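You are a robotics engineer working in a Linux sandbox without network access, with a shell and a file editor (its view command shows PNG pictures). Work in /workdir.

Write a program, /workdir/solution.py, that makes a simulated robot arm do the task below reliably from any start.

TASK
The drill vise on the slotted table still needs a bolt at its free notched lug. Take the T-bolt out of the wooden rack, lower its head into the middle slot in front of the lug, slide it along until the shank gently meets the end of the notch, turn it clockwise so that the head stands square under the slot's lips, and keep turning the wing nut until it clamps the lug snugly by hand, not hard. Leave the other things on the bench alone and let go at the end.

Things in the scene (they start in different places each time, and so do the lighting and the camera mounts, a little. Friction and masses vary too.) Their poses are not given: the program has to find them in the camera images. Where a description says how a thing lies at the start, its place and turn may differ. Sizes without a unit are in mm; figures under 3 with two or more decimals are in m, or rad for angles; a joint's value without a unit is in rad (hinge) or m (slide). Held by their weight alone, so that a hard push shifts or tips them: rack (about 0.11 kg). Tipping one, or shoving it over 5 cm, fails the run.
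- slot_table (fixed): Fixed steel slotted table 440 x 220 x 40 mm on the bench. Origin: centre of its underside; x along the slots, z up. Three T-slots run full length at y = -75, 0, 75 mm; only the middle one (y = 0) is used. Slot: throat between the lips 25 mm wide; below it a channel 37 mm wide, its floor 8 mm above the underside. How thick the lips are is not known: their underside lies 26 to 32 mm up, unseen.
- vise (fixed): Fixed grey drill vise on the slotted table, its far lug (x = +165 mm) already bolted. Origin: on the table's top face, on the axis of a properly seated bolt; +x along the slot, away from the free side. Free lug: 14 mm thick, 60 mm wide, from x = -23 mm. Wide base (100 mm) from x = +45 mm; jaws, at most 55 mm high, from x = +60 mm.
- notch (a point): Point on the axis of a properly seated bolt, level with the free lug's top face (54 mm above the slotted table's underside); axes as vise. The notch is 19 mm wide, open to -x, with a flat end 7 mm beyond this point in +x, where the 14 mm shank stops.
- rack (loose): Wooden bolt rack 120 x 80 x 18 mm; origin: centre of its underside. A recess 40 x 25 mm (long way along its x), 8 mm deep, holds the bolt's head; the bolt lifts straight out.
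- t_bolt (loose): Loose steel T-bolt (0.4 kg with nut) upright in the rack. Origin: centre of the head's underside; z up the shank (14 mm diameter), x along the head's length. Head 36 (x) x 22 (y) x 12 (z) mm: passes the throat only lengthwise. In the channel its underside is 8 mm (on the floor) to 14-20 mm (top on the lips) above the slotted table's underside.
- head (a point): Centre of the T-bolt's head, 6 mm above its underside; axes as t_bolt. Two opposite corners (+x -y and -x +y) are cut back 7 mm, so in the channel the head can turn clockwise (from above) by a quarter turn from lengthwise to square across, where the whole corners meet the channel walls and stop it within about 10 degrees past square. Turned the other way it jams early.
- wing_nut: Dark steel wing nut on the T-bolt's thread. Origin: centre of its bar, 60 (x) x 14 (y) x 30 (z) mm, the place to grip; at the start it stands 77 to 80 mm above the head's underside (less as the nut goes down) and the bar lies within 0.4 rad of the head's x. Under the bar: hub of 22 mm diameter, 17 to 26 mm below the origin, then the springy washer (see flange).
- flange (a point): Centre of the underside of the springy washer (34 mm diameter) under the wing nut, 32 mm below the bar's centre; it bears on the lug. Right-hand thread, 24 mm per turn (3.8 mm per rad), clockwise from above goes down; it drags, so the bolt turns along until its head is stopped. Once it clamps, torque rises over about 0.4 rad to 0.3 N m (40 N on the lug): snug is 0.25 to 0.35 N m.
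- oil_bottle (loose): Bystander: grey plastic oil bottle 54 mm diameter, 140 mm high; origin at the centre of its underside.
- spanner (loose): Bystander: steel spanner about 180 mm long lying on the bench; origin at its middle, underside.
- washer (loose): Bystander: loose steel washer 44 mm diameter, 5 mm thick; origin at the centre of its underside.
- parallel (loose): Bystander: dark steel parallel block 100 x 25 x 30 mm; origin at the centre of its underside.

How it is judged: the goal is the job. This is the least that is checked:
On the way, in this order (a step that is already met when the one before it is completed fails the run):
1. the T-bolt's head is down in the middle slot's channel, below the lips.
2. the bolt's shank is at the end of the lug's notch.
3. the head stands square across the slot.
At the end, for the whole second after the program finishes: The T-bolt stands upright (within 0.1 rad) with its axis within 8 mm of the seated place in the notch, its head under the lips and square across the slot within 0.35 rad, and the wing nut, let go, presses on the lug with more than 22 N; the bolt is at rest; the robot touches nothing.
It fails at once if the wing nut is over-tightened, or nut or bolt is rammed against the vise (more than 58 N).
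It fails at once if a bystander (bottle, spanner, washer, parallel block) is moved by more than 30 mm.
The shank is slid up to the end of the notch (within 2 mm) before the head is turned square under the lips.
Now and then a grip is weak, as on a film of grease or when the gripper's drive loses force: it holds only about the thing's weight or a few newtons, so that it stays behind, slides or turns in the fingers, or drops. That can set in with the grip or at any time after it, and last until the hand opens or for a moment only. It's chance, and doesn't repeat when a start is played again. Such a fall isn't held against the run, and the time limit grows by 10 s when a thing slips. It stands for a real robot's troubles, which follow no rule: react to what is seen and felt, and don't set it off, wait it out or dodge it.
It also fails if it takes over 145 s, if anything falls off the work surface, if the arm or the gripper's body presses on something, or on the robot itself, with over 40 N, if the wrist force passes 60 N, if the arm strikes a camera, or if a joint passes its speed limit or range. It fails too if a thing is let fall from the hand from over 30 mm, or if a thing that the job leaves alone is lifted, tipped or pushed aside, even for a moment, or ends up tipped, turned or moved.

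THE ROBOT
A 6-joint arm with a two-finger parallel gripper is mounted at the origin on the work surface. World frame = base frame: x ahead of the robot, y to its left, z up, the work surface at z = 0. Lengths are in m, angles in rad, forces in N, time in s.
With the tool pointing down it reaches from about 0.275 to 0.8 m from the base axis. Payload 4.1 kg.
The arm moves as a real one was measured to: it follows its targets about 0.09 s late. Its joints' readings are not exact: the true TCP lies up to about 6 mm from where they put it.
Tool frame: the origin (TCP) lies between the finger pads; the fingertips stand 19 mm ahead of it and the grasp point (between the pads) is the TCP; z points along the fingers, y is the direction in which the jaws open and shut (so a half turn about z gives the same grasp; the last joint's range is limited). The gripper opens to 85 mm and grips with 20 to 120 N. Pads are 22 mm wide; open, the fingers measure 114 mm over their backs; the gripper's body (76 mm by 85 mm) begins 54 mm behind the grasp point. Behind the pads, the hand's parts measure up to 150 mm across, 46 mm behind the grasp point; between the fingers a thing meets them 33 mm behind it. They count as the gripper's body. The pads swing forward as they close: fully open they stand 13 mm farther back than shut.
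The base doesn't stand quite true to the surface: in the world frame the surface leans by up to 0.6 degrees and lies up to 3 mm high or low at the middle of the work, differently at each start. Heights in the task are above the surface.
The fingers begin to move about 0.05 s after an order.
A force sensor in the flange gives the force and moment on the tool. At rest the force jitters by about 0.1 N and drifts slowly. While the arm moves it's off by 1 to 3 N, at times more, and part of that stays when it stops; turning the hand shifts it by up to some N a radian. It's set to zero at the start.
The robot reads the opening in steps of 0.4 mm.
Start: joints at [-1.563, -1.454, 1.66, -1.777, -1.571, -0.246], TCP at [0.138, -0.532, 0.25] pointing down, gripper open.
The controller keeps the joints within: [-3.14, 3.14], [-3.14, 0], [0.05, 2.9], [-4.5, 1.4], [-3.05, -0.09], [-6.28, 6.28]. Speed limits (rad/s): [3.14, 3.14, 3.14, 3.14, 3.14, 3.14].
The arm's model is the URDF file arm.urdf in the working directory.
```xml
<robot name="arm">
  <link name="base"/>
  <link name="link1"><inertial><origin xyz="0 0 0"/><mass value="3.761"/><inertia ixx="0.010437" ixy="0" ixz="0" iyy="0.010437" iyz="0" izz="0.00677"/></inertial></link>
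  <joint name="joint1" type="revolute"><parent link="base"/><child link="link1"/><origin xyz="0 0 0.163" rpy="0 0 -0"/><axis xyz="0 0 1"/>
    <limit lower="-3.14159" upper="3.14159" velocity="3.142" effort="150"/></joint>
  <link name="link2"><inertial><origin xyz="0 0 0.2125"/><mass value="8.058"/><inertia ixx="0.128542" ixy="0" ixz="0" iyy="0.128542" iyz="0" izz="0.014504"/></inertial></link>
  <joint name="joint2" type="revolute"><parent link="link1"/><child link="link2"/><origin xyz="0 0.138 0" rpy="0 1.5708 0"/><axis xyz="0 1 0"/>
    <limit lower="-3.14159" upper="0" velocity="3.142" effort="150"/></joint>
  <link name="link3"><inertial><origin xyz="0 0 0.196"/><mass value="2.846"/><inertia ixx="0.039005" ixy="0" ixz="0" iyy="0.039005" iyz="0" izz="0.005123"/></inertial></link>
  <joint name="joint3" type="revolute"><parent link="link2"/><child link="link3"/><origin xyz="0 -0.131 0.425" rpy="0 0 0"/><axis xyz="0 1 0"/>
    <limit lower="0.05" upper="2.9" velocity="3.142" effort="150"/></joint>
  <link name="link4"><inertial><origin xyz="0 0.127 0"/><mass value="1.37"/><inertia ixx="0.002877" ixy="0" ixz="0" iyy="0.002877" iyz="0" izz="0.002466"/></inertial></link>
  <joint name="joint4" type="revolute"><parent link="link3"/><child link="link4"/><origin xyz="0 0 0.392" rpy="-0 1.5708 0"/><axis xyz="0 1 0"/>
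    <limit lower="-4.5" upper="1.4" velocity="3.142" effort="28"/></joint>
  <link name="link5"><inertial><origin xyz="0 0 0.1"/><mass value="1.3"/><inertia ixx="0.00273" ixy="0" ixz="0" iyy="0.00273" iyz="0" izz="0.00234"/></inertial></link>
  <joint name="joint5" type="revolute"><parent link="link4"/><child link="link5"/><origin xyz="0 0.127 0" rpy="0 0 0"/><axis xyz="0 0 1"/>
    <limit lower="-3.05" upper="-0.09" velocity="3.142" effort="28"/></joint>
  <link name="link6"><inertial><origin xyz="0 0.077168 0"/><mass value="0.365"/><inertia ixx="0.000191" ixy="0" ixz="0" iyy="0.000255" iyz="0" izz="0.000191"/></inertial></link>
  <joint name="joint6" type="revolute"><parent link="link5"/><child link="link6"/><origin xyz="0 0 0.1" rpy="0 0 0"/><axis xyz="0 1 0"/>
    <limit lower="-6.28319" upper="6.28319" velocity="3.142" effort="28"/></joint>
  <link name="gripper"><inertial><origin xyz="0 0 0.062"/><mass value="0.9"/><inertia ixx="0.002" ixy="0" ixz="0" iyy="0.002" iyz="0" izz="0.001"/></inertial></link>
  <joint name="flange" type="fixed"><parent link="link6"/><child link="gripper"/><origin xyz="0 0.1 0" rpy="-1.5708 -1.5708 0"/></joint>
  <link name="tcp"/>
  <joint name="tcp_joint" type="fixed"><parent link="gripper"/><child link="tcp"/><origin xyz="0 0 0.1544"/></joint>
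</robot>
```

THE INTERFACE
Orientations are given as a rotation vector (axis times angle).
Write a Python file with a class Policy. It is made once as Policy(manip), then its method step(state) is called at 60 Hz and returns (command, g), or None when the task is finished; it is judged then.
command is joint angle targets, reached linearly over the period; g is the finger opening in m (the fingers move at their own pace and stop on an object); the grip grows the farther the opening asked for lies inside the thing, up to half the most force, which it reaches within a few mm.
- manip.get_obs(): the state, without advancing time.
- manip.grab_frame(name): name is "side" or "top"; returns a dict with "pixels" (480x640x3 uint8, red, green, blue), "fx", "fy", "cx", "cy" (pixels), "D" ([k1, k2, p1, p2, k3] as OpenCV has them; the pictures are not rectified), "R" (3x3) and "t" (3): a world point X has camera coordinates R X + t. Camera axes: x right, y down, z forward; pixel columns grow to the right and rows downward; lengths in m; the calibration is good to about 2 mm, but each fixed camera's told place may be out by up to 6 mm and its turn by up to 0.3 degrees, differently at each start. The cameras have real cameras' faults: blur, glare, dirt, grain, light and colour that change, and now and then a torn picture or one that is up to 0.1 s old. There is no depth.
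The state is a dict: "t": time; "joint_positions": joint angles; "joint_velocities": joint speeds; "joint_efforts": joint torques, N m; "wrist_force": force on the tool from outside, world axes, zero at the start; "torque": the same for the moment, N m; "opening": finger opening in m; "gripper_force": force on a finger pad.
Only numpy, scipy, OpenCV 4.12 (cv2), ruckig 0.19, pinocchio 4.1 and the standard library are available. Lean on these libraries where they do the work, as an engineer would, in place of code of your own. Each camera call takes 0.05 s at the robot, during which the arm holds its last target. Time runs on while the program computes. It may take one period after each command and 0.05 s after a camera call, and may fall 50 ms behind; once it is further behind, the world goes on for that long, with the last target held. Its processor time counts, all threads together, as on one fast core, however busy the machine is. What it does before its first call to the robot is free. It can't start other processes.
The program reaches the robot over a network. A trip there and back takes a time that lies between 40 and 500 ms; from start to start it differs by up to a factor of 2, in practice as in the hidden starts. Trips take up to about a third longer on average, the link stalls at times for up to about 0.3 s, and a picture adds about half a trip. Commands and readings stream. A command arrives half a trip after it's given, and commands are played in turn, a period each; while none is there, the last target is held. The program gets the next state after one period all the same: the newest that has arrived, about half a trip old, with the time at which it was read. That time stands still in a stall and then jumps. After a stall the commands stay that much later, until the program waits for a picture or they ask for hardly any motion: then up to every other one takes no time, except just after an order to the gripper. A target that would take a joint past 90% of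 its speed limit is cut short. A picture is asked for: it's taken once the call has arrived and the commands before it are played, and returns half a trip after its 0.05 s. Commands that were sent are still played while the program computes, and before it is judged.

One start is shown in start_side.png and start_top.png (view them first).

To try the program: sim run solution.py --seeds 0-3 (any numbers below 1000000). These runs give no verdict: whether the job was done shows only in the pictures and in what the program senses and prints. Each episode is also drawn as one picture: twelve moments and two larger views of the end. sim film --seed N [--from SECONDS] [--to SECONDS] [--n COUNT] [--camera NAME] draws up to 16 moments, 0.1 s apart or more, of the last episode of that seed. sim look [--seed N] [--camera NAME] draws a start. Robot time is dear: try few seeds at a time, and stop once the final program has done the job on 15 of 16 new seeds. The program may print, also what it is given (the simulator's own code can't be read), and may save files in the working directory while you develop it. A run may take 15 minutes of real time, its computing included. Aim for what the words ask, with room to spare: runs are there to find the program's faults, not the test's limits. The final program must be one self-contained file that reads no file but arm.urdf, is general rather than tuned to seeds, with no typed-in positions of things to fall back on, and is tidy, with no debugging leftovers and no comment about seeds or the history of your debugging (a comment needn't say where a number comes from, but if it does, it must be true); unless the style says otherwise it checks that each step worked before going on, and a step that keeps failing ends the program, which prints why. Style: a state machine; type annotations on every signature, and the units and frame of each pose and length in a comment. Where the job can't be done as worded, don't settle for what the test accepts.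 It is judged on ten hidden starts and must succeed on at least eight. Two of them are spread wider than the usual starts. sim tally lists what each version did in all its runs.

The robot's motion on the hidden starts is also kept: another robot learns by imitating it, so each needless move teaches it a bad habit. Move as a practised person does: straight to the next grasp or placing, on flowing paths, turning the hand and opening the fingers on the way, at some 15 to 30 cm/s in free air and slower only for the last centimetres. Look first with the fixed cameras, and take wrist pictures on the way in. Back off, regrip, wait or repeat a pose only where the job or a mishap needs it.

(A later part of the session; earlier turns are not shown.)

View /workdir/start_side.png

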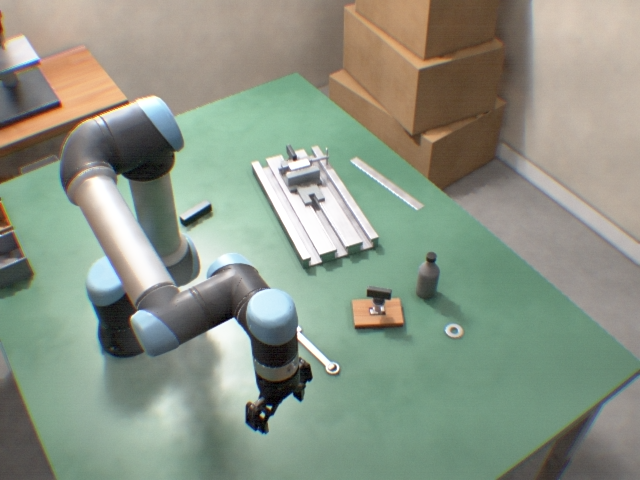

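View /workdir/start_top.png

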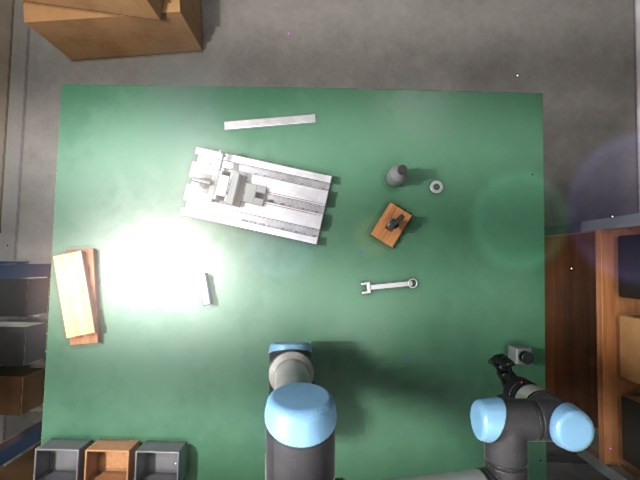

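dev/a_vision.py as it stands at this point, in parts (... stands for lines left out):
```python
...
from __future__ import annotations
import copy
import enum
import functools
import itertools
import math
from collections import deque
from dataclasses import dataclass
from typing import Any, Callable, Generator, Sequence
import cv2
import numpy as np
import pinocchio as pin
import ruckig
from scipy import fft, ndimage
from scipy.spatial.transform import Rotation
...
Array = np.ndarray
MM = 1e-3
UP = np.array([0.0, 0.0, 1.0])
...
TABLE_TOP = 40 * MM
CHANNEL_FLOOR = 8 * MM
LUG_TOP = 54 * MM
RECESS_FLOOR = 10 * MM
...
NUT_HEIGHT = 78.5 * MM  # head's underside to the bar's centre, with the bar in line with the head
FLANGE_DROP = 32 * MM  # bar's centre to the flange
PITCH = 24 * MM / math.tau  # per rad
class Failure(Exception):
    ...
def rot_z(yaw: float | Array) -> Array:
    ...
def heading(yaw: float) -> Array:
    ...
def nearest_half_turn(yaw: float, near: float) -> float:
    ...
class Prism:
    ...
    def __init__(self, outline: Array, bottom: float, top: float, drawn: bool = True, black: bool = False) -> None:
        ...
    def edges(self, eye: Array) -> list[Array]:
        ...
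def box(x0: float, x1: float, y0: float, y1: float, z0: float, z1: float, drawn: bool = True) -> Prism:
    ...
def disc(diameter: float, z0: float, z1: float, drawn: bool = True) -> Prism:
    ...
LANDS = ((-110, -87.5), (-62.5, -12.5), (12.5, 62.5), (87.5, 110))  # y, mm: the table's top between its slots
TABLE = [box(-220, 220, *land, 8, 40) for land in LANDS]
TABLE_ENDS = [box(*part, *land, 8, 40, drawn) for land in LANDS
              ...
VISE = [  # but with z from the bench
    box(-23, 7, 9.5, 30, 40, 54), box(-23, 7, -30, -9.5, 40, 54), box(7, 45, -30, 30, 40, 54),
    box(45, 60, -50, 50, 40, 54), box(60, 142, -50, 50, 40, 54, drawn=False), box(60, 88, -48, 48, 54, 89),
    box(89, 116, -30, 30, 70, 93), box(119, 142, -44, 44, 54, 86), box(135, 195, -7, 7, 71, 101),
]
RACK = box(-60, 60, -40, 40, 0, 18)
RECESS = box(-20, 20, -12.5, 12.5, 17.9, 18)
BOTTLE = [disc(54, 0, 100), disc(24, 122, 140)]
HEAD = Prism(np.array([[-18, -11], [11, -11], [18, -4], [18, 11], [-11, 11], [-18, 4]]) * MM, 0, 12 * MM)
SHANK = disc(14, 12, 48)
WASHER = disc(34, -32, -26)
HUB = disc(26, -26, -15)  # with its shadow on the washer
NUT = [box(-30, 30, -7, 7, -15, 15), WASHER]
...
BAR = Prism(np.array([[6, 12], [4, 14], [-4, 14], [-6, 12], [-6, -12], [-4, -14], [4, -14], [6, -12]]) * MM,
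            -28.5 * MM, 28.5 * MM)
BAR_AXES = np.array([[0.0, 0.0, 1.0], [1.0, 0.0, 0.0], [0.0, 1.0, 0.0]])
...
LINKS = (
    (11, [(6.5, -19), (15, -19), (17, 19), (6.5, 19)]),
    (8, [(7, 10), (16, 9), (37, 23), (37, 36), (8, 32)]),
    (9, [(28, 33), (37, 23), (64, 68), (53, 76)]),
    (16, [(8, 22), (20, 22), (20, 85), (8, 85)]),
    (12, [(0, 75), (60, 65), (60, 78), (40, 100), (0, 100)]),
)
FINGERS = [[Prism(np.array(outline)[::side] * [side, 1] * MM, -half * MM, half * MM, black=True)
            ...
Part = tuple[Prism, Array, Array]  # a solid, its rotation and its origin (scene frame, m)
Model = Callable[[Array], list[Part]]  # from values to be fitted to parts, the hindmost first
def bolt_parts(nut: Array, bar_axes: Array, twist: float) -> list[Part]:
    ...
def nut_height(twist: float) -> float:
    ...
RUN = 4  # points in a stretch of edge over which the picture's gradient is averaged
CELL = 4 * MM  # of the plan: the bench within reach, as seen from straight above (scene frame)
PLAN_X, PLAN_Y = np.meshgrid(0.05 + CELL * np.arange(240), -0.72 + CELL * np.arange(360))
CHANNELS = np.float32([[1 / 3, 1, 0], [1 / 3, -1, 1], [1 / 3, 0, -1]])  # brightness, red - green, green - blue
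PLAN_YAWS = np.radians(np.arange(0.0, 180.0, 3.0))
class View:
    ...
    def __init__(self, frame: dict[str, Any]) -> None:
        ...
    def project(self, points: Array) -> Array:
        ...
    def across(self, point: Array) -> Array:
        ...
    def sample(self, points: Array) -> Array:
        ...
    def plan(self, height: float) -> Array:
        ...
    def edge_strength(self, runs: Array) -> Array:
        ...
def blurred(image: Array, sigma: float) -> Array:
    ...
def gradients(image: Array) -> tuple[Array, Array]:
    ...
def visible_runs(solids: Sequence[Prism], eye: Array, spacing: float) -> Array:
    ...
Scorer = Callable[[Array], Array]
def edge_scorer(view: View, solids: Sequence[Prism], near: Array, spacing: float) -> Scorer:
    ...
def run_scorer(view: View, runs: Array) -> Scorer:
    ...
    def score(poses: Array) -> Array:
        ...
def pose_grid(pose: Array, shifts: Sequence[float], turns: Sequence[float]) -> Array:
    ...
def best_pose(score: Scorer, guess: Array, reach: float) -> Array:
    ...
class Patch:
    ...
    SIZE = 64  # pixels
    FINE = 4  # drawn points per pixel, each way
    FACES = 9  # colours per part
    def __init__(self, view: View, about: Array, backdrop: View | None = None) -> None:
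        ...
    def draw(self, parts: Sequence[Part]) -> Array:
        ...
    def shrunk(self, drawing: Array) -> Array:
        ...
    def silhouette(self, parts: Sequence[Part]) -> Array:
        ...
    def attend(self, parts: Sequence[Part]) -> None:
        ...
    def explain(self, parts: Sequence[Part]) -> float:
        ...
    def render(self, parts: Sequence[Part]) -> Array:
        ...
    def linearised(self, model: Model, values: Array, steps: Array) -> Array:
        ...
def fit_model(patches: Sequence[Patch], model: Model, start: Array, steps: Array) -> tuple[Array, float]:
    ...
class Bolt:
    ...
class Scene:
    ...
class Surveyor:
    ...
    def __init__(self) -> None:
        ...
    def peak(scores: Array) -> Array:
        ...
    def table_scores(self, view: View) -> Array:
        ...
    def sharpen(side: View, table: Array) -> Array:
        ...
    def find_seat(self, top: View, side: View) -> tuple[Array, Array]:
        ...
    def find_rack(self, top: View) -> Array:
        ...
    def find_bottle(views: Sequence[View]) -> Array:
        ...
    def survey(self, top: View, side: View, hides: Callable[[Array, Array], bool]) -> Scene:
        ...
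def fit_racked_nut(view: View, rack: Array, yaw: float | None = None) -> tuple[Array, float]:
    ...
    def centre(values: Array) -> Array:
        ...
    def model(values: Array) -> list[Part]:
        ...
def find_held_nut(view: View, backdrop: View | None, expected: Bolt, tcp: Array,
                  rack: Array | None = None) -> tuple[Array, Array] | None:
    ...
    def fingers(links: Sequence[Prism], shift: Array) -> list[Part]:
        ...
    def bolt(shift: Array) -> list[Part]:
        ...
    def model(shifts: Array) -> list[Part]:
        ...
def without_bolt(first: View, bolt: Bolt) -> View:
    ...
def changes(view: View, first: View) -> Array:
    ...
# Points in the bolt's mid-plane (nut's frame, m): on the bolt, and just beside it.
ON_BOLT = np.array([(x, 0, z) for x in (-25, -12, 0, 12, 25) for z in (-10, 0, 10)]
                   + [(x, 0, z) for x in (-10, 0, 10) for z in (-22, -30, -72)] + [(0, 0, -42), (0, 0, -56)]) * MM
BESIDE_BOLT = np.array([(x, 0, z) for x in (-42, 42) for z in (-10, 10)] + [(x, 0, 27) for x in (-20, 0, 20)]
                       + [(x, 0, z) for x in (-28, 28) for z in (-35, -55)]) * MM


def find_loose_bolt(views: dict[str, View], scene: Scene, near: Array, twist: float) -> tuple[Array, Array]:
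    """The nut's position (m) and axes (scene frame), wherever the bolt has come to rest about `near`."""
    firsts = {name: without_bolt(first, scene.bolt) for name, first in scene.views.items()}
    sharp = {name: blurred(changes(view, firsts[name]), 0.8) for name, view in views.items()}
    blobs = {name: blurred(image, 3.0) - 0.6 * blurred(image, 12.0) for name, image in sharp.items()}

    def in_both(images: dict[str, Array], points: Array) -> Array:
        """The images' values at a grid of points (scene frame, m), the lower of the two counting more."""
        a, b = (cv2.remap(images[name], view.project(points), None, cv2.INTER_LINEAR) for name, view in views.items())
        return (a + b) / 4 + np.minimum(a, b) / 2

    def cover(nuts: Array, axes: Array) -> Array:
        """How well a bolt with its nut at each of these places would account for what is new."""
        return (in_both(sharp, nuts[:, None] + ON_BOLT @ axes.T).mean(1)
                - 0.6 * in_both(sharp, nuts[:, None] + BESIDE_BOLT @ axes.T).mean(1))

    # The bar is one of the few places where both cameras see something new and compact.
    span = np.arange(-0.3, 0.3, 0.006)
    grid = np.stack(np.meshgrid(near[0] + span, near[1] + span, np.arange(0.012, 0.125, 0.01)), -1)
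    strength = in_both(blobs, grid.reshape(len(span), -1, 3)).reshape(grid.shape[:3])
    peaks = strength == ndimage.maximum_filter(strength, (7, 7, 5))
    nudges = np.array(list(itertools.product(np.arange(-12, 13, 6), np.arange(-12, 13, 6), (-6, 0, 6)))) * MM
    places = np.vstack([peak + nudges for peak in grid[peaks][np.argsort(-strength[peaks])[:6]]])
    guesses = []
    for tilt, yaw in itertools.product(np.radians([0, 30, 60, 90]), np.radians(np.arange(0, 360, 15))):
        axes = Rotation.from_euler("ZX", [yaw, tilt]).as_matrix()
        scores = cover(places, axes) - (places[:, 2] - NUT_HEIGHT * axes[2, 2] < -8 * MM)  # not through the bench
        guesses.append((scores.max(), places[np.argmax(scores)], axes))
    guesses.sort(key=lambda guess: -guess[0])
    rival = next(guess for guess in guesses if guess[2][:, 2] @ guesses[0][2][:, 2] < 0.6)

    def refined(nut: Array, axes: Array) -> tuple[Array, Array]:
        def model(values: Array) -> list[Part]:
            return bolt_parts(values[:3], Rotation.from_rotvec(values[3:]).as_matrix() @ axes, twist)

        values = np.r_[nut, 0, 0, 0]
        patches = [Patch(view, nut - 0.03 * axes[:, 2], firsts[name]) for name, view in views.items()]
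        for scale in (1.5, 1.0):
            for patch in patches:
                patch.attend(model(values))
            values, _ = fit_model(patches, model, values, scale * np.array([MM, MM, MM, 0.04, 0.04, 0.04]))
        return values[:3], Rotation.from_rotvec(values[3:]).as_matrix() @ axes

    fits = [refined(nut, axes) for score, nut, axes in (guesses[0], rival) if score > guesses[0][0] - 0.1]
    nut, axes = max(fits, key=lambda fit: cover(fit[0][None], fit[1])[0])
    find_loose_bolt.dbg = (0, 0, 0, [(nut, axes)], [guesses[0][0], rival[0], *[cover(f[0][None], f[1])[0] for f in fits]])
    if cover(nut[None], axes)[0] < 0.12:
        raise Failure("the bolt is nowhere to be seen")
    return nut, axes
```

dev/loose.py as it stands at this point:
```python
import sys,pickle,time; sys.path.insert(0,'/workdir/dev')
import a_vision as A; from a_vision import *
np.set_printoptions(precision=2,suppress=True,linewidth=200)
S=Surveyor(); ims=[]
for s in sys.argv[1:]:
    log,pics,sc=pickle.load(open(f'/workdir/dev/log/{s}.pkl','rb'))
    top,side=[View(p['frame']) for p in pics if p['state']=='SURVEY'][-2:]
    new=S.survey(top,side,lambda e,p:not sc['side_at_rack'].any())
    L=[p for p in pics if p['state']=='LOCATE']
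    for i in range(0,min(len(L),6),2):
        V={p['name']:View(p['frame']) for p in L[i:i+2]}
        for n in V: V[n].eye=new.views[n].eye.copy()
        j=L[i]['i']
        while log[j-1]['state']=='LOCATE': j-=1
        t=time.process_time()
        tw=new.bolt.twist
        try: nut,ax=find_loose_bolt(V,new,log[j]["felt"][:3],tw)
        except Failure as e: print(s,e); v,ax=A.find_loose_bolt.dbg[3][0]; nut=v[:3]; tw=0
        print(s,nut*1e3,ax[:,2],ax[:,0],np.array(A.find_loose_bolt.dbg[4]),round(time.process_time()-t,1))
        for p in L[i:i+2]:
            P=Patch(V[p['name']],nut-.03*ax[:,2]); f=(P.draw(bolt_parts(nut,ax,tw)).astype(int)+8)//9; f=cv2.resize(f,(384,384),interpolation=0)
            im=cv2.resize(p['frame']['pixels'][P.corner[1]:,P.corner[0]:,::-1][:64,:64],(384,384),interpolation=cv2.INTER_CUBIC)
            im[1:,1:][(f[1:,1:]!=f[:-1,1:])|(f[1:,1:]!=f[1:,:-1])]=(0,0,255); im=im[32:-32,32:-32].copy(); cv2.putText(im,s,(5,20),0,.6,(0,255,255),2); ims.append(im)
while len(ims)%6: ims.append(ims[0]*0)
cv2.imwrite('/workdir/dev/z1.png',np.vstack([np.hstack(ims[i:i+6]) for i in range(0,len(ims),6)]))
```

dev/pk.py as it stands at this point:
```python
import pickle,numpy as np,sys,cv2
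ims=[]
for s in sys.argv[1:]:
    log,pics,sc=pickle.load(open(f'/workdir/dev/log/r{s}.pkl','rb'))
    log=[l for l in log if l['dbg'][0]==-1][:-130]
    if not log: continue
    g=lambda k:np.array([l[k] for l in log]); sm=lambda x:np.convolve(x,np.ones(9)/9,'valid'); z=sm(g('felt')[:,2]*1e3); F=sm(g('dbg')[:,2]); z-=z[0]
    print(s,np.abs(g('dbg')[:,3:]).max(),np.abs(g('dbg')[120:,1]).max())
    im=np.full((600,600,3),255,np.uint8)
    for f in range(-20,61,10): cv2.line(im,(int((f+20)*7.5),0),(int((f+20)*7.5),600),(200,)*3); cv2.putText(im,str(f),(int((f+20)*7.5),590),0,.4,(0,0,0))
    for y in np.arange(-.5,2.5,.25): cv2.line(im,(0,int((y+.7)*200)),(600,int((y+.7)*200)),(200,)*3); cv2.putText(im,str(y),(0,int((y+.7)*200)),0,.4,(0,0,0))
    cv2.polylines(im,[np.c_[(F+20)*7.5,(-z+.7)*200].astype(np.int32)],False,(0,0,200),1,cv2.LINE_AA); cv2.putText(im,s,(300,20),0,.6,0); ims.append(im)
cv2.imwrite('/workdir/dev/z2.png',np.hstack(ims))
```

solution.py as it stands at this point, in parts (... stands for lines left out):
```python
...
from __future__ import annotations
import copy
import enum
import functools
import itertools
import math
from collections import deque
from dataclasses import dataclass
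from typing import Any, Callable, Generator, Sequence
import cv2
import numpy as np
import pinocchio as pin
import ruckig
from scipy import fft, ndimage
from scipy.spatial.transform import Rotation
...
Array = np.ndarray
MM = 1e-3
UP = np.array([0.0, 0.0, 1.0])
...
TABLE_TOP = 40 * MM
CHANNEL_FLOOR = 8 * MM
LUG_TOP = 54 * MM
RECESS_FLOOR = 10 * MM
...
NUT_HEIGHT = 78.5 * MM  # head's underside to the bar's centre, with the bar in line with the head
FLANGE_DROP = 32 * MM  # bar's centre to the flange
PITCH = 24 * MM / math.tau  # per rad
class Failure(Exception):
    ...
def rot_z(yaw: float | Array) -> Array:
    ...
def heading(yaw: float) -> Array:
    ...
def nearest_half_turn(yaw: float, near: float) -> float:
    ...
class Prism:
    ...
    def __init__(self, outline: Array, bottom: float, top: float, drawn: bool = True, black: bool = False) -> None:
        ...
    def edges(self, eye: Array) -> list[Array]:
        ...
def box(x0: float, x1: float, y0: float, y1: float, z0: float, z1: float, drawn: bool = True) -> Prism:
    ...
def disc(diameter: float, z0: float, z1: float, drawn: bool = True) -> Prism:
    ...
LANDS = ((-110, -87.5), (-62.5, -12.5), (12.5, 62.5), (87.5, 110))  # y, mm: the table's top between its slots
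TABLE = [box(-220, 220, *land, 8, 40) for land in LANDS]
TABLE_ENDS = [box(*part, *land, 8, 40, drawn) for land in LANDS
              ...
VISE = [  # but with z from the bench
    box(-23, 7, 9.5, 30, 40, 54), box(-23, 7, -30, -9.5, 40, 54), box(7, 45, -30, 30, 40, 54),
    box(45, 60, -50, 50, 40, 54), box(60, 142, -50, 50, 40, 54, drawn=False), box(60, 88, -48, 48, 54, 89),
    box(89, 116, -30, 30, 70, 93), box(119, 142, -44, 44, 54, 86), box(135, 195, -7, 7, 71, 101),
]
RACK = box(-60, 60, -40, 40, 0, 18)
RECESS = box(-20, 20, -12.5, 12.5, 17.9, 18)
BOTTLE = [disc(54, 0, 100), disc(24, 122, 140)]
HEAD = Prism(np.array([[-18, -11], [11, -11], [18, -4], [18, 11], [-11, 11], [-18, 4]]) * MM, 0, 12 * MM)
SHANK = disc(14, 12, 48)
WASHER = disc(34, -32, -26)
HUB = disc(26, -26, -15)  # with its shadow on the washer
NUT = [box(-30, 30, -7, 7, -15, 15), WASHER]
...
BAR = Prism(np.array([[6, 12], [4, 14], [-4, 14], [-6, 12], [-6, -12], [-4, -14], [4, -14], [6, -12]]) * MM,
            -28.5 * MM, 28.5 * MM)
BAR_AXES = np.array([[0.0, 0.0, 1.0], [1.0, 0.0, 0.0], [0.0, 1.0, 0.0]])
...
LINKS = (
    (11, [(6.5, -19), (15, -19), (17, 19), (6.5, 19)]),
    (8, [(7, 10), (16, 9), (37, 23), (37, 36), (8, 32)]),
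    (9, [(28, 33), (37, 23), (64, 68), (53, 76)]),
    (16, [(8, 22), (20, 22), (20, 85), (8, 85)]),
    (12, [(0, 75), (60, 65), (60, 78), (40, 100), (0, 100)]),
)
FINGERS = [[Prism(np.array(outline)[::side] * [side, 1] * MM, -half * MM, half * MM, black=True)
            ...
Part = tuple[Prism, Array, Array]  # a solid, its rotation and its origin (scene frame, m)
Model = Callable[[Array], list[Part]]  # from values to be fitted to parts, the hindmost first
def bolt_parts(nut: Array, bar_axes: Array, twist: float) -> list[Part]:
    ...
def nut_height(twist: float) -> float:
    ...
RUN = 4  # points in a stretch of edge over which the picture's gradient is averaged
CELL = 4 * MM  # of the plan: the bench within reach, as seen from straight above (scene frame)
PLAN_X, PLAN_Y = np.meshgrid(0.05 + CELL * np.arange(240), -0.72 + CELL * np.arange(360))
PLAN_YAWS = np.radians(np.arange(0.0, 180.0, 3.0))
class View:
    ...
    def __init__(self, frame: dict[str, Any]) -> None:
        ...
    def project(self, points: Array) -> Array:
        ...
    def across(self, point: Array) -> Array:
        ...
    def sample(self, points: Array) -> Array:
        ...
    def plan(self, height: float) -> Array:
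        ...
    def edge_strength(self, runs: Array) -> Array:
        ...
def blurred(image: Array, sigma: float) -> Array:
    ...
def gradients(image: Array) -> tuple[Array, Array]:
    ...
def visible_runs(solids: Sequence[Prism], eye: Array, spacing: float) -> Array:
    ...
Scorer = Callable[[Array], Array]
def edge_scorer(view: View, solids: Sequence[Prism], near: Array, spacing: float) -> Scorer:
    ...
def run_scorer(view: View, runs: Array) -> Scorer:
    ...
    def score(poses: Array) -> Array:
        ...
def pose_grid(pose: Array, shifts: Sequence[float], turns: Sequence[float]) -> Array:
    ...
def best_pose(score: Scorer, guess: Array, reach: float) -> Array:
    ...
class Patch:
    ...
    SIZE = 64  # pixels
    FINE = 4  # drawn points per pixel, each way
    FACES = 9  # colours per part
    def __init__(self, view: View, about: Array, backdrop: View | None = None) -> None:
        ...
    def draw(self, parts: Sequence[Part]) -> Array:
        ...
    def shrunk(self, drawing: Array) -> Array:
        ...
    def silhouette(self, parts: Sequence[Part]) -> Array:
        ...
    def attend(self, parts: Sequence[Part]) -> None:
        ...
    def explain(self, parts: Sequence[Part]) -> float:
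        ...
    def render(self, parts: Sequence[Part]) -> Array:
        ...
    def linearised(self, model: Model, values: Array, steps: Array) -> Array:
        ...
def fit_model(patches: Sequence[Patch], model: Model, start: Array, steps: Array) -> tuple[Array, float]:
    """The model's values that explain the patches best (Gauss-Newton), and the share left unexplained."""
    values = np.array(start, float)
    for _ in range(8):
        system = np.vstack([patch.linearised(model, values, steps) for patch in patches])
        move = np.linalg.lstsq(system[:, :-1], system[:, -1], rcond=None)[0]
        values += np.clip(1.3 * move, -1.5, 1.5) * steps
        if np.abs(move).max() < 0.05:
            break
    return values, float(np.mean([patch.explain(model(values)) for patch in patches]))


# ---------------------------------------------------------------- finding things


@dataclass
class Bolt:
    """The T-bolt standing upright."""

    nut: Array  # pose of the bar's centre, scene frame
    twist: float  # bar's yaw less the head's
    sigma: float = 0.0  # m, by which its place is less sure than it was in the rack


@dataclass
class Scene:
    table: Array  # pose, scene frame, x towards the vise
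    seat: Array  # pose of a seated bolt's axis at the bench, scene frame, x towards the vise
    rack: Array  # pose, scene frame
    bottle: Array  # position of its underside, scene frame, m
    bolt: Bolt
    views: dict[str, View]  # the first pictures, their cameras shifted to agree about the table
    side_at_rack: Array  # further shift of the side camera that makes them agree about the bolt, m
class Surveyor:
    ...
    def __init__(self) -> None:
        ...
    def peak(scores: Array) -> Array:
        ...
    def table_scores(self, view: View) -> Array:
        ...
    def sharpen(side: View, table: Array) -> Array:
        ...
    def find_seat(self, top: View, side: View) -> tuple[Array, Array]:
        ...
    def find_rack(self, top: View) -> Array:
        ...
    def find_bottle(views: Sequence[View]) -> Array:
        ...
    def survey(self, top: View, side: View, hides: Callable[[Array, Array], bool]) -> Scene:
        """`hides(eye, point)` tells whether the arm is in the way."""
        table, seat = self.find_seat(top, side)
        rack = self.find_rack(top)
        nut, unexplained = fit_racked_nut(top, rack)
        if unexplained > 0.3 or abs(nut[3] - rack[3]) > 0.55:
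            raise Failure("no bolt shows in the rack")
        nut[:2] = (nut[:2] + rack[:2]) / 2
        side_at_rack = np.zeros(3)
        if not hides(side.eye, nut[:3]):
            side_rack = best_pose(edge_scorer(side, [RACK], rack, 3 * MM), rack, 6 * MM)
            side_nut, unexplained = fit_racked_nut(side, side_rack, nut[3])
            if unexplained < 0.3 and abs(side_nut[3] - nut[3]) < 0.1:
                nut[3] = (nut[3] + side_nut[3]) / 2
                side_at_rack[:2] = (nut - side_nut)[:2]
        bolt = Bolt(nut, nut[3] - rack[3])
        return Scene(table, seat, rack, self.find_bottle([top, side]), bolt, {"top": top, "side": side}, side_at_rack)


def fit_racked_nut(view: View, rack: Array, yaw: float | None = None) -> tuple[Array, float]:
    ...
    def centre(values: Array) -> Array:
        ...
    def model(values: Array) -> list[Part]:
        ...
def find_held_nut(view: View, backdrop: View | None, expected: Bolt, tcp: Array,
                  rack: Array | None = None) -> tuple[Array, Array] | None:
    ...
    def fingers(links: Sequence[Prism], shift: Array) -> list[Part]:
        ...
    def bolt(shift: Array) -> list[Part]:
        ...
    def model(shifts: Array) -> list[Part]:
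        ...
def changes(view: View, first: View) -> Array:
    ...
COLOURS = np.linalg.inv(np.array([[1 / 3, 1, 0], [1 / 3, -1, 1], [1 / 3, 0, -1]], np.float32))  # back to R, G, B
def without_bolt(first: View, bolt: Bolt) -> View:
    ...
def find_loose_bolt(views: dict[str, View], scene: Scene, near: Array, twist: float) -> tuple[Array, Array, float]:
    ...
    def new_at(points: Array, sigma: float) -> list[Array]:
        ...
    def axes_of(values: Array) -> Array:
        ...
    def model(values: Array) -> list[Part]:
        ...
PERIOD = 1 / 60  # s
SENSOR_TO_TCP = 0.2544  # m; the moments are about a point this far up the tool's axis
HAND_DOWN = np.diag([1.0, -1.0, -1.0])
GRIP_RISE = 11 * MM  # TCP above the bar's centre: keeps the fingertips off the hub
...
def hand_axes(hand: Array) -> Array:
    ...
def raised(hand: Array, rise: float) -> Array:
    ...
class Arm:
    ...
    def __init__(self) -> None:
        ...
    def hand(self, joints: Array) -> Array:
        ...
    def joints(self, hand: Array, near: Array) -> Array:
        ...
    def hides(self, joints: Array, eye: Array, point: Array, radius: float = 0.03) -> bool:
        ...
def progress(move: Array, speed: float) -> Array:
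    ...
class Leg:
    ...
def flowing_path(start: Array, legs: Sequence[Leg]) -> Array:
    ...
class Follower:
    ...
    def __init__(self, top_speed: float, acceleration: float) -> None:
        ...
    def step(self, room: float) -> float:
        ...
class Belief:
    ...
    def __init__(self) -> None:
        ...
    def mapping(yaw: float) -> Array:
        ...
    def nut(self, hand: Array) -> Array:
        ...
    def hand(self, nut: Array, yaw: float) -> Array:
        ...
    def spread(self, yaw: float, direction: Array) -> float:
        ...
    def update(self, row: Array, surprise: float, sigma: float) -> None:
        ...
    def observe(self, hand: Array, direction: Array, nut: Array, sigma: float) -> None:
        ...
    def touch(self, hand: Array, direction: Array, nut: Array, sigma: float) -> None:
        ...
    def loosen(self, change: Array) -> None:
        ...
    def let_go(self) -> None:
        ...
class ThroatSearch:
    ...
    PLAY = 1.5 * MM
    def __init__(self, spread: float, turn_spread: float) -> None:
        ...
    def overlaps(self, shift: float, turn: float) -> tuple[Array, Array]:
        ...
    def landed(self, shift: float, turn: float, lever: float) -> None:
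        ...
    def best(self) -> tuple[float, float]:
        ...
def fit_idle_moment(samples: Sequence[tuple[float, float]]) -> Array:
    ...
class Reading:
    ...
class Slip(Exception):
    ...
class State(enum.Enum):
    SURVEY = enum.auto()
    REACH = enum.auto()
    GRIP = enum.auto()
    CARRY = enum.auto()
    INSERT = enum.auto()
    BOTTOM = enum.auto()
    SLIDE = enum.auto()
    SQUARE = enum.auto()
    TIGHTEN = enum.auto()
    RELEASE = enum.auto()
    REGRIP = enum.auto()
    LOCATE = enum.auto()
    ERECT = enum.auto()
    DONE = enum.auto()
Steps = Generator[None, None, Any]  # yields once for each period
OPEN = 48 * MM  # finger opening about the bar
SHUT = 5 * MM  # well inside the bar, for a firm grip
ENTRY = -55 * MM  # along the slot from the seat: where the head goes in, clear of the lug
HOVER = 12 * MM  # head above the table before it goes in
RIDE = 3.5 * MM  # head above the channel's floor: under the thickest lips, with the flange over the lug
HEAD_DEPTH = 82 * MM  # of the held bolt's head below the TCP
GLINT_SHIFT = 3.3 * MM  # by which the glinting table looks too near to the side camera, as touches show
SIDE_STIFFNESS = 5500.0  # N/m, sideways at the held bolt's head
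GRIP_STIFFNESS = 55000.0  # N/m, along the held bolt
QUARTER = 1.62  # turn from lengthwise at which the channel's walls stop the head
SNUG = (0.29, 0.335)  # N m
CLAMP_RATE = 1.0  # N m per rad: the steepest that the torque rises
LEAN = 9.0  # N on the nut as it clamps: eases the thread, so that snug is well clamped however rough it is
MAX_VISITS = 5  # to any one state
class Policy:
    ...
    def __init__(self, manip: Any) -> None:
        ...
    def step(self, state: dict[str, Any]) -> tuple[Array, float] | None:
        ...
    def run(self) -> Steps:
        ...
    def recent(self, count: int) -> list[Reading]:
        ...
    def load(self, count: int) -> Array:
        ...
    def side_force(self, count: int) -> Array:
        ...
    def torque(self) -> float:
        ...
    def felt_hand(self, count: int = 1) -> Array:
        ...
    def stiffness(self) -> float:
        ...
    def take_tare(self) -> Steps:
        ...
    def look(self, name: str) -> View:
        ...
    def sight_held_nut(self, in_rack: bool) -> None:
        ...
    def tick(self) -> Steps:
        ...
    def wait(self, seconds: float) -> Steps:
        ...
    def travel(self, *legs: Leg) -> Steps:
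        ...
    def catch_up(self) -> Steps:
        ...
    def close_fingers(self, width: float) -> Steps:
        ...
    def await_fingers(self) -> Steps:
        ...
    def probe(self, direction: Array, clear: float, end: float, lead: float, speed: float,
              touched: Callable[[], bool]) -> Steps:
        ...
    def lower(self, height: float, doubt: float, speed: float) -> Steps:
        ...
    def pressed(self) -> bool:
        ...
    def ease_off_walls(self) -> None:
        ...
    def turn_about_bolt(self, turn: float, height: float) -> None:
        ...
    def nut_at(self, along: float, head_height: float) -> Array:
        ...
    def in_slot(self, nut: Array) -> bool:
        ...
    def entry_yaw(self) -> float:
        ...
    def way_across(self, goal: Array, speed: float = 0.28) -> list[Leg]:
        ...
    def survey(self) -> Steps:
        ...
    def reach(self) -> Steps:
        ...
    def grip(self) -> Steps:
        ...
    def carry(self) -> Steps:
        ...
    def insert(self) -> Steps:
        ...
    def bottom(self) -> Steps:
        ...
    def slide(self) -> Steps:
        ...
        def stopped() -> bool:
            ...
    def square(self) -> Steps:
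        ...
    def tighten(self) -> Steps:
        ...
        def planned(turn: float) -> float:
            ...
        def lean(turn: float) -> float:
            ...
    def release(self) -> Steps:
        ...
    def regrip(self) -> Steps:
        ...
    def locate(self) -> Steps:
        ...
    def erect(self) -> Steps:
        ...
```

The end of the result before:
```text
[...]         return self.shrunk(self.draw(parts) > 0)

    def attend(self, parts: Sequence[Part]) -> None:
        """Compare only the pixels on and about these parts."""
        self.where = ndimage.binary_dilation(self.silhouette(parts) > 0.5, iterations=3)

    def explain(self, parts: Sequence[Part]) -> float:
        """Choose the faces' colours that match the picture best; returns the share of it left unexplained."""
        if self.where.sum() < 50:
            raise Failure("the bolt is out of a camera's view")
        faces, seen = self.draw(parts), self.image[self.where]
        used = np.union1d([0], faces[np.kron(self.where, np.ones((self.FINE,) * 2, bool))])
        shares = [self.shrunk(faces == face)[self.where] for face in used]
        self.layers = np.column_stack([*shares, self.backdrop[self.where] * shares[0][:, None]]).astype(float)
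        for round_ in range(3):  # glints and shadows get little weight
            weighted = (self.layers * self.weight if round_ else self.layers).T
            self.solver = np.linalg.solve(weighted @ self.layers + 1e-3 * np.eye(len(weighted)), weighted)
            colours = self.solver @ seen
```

```bash
cd /workdir && python - <<'E'
s=open('dev/a_vision.py').read()
i=s.index('def find_loose_bolt')
s=s[:i]+'''def ground(points: Array, scene: Scene, margin: float) -> Array:
    """Height (m) of the bench, rack or slotted table under points (scene frame), each grown by `margin` m."""
    x, y, _ = np.moveaxis(np.abs((points - scene.table[:3]) @ rot_z(scene.table[3])), -1, 0)
    in_slot = np.minimum(y, np.abs(y - 75 * MM)) < 12.5 * MM - margin
    table = ((x < 220 * MM + margin) & (y < 110 * MM + margin)) * np.where(in_slot, CHANNEL_FLOOR, TABLE_TOP)
    x, y, _ = np.moveaxis(np.abs((points - scene.rack[:3]) @ rot_z(scene.rack[3])), -1, 0)
    return np.maximum(table, ((x < 60 * MM + margin) & (y < 40 * MM + margin)) * 18 * MM)


def unrest(nuts: Array, axis: Array, scene: Scene) -> Array:
    """By how much (m) a bolt along this axis, its nut at each place (scene frame), would sink in or float."""
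    heads = nuts - (NUT_HEIGHT - 6 * MM) * axis
    sunk = np.maximum(*(ground(end, scene, -3 * MM) - end[:, 2] for end in (nuts, heads)))
    head_gap, nut_gap = (end[:, 2] - ground(end, scene, 25 * MM) - 22 * MM for end in (heads, nuts))
    propped = (axis[2] > 0.95) | (heads[:, 2] + 15 * MM < ground(heads, scene, 8 * MM))  # upright, or in a slot
    return np.maximum(np.maximum(sunk, np.where(propped, head_gap, np.maximum(nut_gap, head_gap - 25 * MM))), 0)


def find_loose_bolt(views: dict[str, View], scene: Scene, near: Array, twist: float) -> tuple[Array, Array]:
    """The nut's position (m) and axes (scene frame), wherever the bolt has come to rest about `near`."""
    firsts = {name: without_bolt(first, scene.bolt) for name, first in scene.views.items()}
    sharp = {name: blurred(changes(view, firsts[name]), 0.8) for name, view in views.items()}
    blobs = {name: np.maximum(blurred(image, 3.0) - blurred(image, 12.0), 0) for name, image in sharp.items()}

    def seen(images: dict[str, Array], points: Array) -> Array:
        """For each camera, its image's values at a grid of points (scene frame, m)."""
        return np.array([cv2.remap(images[name], view.project(points), None, cv2.INTER_LINEAR)
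                         for name, view in views.items()])

    def cover(nuts: Array, axes: Array) -> Array:
        """How well a bolt with its nut at each of these places would account, in both pictures, for what is new."""
        on, beside = (seen(sharp, nuts[:, None] + points @ axes.T).mean(2) for points in (ON_BOLT, BESIDE_BOLT))
        return np.sqrt(np.maximum(on - 0.8 * beside, 0).prod(0)) - unrest(nuts, axes[:, 2], scene) / (60 * MM)

    def refined(nut: Array, axes: Array) -> tuple[float, Array, Array]:
        """How much of the pictures the bolt accounts for when fitted from here, and its fitted place."""
        def model(values: Array) -> list[Part]:
            return bolt_parts(values[:3], Rotation.from_rotvec(values[3:]).as_matrix() @ axes, twist)

        values = np.r_[nut, 0, 0, 0]
        patches = [Patch(view, nut - 0.03 * axes[:, 2], firsts[name]) for name, view in views.items()]
        for scale in (1.5, 1.0):
            for patch in patches:
                patch.attend(model(values))
            values, _ = fit_model(patches, model, values, scale * np.array([MM, MM, MM, 0.04, 0.04, 0.04]))
        fitted = Rotation.from_rotvec(values[3:]).as_matrix() @ axes
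        shares = [1 - patch.explain(model(values)) / patch.explain([]) for patch in patches]
        print('   ', (nut*1e3).round(), axes[:,2].round(2), (values[:3]*1e3).round(), fitted[:,2].round(2), np.round(shares,2), cover(nut[None],axes), cover(values[None,:3],fitted))
        return float(np.mean(shares) + cover(values[None, :3], fitted)[0]), values[:3], fitted

    # The bar is at one of the few places where both cameras see something new and compact.
    span = np.arange(-0.3, 0.3, 0.006)
    grid = np.stack(np.meshgrid(near[0] + span, near[1] + span, np.arange(0.012, 0.125, 0.01)), -1)
    strength = seen(blobs, grid.reshape(len(span), -1, 3)).prod(0).reshape(grid.shape[:3])
    strength *= np.exp(-np.linalg.norm((grid - near)[..., :2], axis=-1) / 0.3)
    peaks = strength == ndimage.maximum_filter(strength, (7, 7, 5))
    nudges = np.array(list(itertools.product(np.arange(-12, 13, 6), repeat=3))) * MM
    places = np.vstack([peak + nudges for peak in grid[peaks][np.argsort(-strength[peaks])[:5]]])
    guesses = []
    for tilt, yaw in itertools.product(np.radians([0, 25, 50, 70, 88, 105]), np.radians(np.arange(0, 360, 15))):
        axes = Rotation.from_euler("ZX", [yaw, tilt]).as_matrix()
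        scores = cover(places, axes)
        guesses.append((scores.max(), places[np.argmax(scores)], axes))
    fits, floor = [], 0.7 * max(guess[0] for guess in guesses)
    while guesses and len(fits) < 3:
        _, nut, axes = max(guesses, key=lambda guess: guess[0])
        fits.append(refined(nut, axes))
        guesses = [guess for guess in guesses if guess[0] > floor and guess[2][:, 2] @ axes[:, 2] < 0.75]
    score, nut, axes = max(fits, key=lambda fit: fit[0])
    find_loose_bolt.dbg = (0, 0, 0, [(nut, axes)], [f[0] for f in fits])
    if score < 0.5:
        raise Failure("the bolt is nowhere to be seen")
    return nut, axes
'''
open('dev/a_vision.py','w').write(s)
E
python dev/loose.py d17 d18 d19
```

View /workdir/dev/z1.png

```text
    [636. -72.  48.] [-0.47  0.81  0.34] [636. -84.  50.] [-0.61  0.63  0.48] [0.63 0.6 ] [0.54] [0.52]
    [648. -84.  48.] [ 0.97 -0.26  0.03] [645. -89.  53.] [ 0.92 -0.39  0.03] [0.9 0.7] [0.54] [0.53]
    [636. -72.  48.] [ 0.    0.97 -0.26] [638. -75.  40.] [ 0.1   0.87 -0.49] [0.67 0.38] [0.54] [0.44]
d17 [644.62 -88.61  52.56] [ 0.92 -0.39  0.03] [0.37 0.88 0.29] [1.13 1.33 0.96] 4.5
    [ 494. -189.   24.] [0.5  0.87 0.03] [ 494. -187.   47.] [0.41 0.74 0.54] [0.86 0.78] [0.45] [0.5]
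    [ 488. -201.   18.] [-0.84 -0.48 -0.26] [ 484. -199.   24.] [-0.78 -0.19 -0.6 ] [0.82 0.6 ] [0.41] [0.39]
    [ 488. -201.   24.] [-0.81  0.47  0.34] [ 487. -207.    7.] [-0.84  0.4   0.37] [0.79 0.7 ] [0.38] [-0.08]
d18 [ 493.68 -187.14   47.37] [0.41 0.74 0.54] [-0.85  0.53 -0.07] [1.32 1.1  0.66] 4.6
    [ 457. -194.   12.] [ 0.    0.97 -0.26] [ 467. -192.   13.] [ 0.19  0.91 -0.36] [0.65 0.78] [0.52] [0.44]
    [ 439. -290.   84.] [0. 0. 1.] [ 438. -287.   90.] [0.02 0.1  1.  ] [0.63 0.63] [0.49] [0.46]
    [ 445. -302.   12.] [-0.25 -0.93 -0.26] [ 447. -309.    1.] [-0.16 -0.84 -0.51] [0.7  0.74] [0.49] [0.47]
d19 [ 447.41 -309.38    1.01] [-0.16 -0.84 -0.51] [ 0.98 -0.2   0.03] [1.15 1.09 1.19] 5.1
    [ 443. -326.    0.] [-0.25 -0.93 -0.26] [ 442. -322.    8.] [-0.23 -0.93 -0.3 ] [0.87 0.88] [0.55] [0.5]
    [ 449. -194.   12.] [-0.25  0.93 -0.26] [ 451. -195.    8.] [-0.09  0.88 -0.48] [0.54 0.72] [0.52] [0.48]
    [ 443. -290.   78.] [0. 0. 1.] [ 441. -288.   86.] [-0.06  0.09  0.99] [0.63 0.62] [0.48] [0.46]
d19 [ 441.68 -321.82    7.54] [-0.23 -0.93 -0.3 ] [ 0.97 -0.25  0.02] [1.38 1.11 1.09] 4.8
    [ 450. -196.   22.] [-0.26  0.97  0.03] [ 453. -193.   10.] [-0.12  0.95 -0.29] [0.51 0.56] [0.5] [0.51]
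    [ 444. -298.   16.] [-0.25 -0.93 -0.26] [ 453. -298.  -10.] [-0.19 -0.91 -0.38] [0.7  0.69] [0.49] [0.24]
    [ 444. -286.   74.] [0. 0. 1.] [ 441. -287.   80.] [-0.03  0.01  1.  ] [0.59 0.56] [0.48] [0.49]
d19 [ 441.09 -287.03   79.85] [-0.03  0.01  1.  ] [-0.97  0.23 -0.03] [1.05 0.94 1.06] 5.1
```

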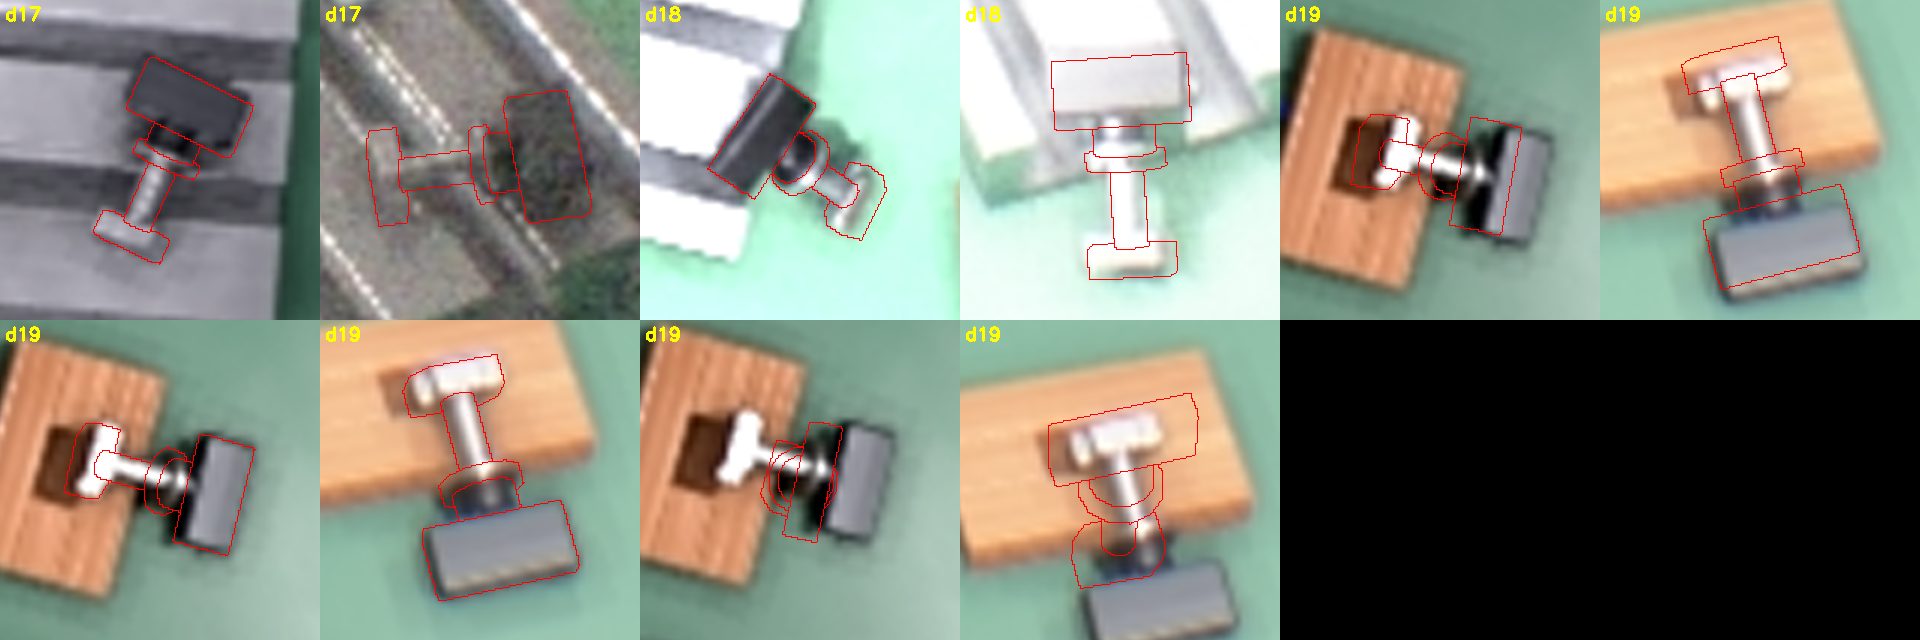

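```bash
cd /workdir && cat > dev/chg.py <<'E'
import sys,pickle,time; sys.path.insert(0,'/workdir/dev')
from a_vision import *
S=Surveyor(); rows=[]
for s in sys.argv[1:]:
    log,pics,sc=pickle.load(open(f'/workdir/dev/log/{s}.pkl','rb'))
    top,side=[View(p['frame']) for p in pics if p['state']=='SURVEY'][-2:]
    new=S.survey(top,side,lambda e,p:not sc['side_at_rack'].any())
    L=[p for p in pics if p['state']=='LOCATE'][:2]
    rows.append(np.hstack([changes(View(p['frame']),without_bolt(new.views[p['name']],new.bolt))[100:420] for p in L]))
cv2.imwrite('/workdir/dev/z2.png',np.vstack(rows)*255)
E
python dev/chg.py d17 d18 d19
```

View /workdir/dev/z2.png

```text
[ WARN:0@2.627] global loadsave.cpp:1063 imwrite_ Unsupported depth image for selected encoder is fallbacked to CV_8U.
```

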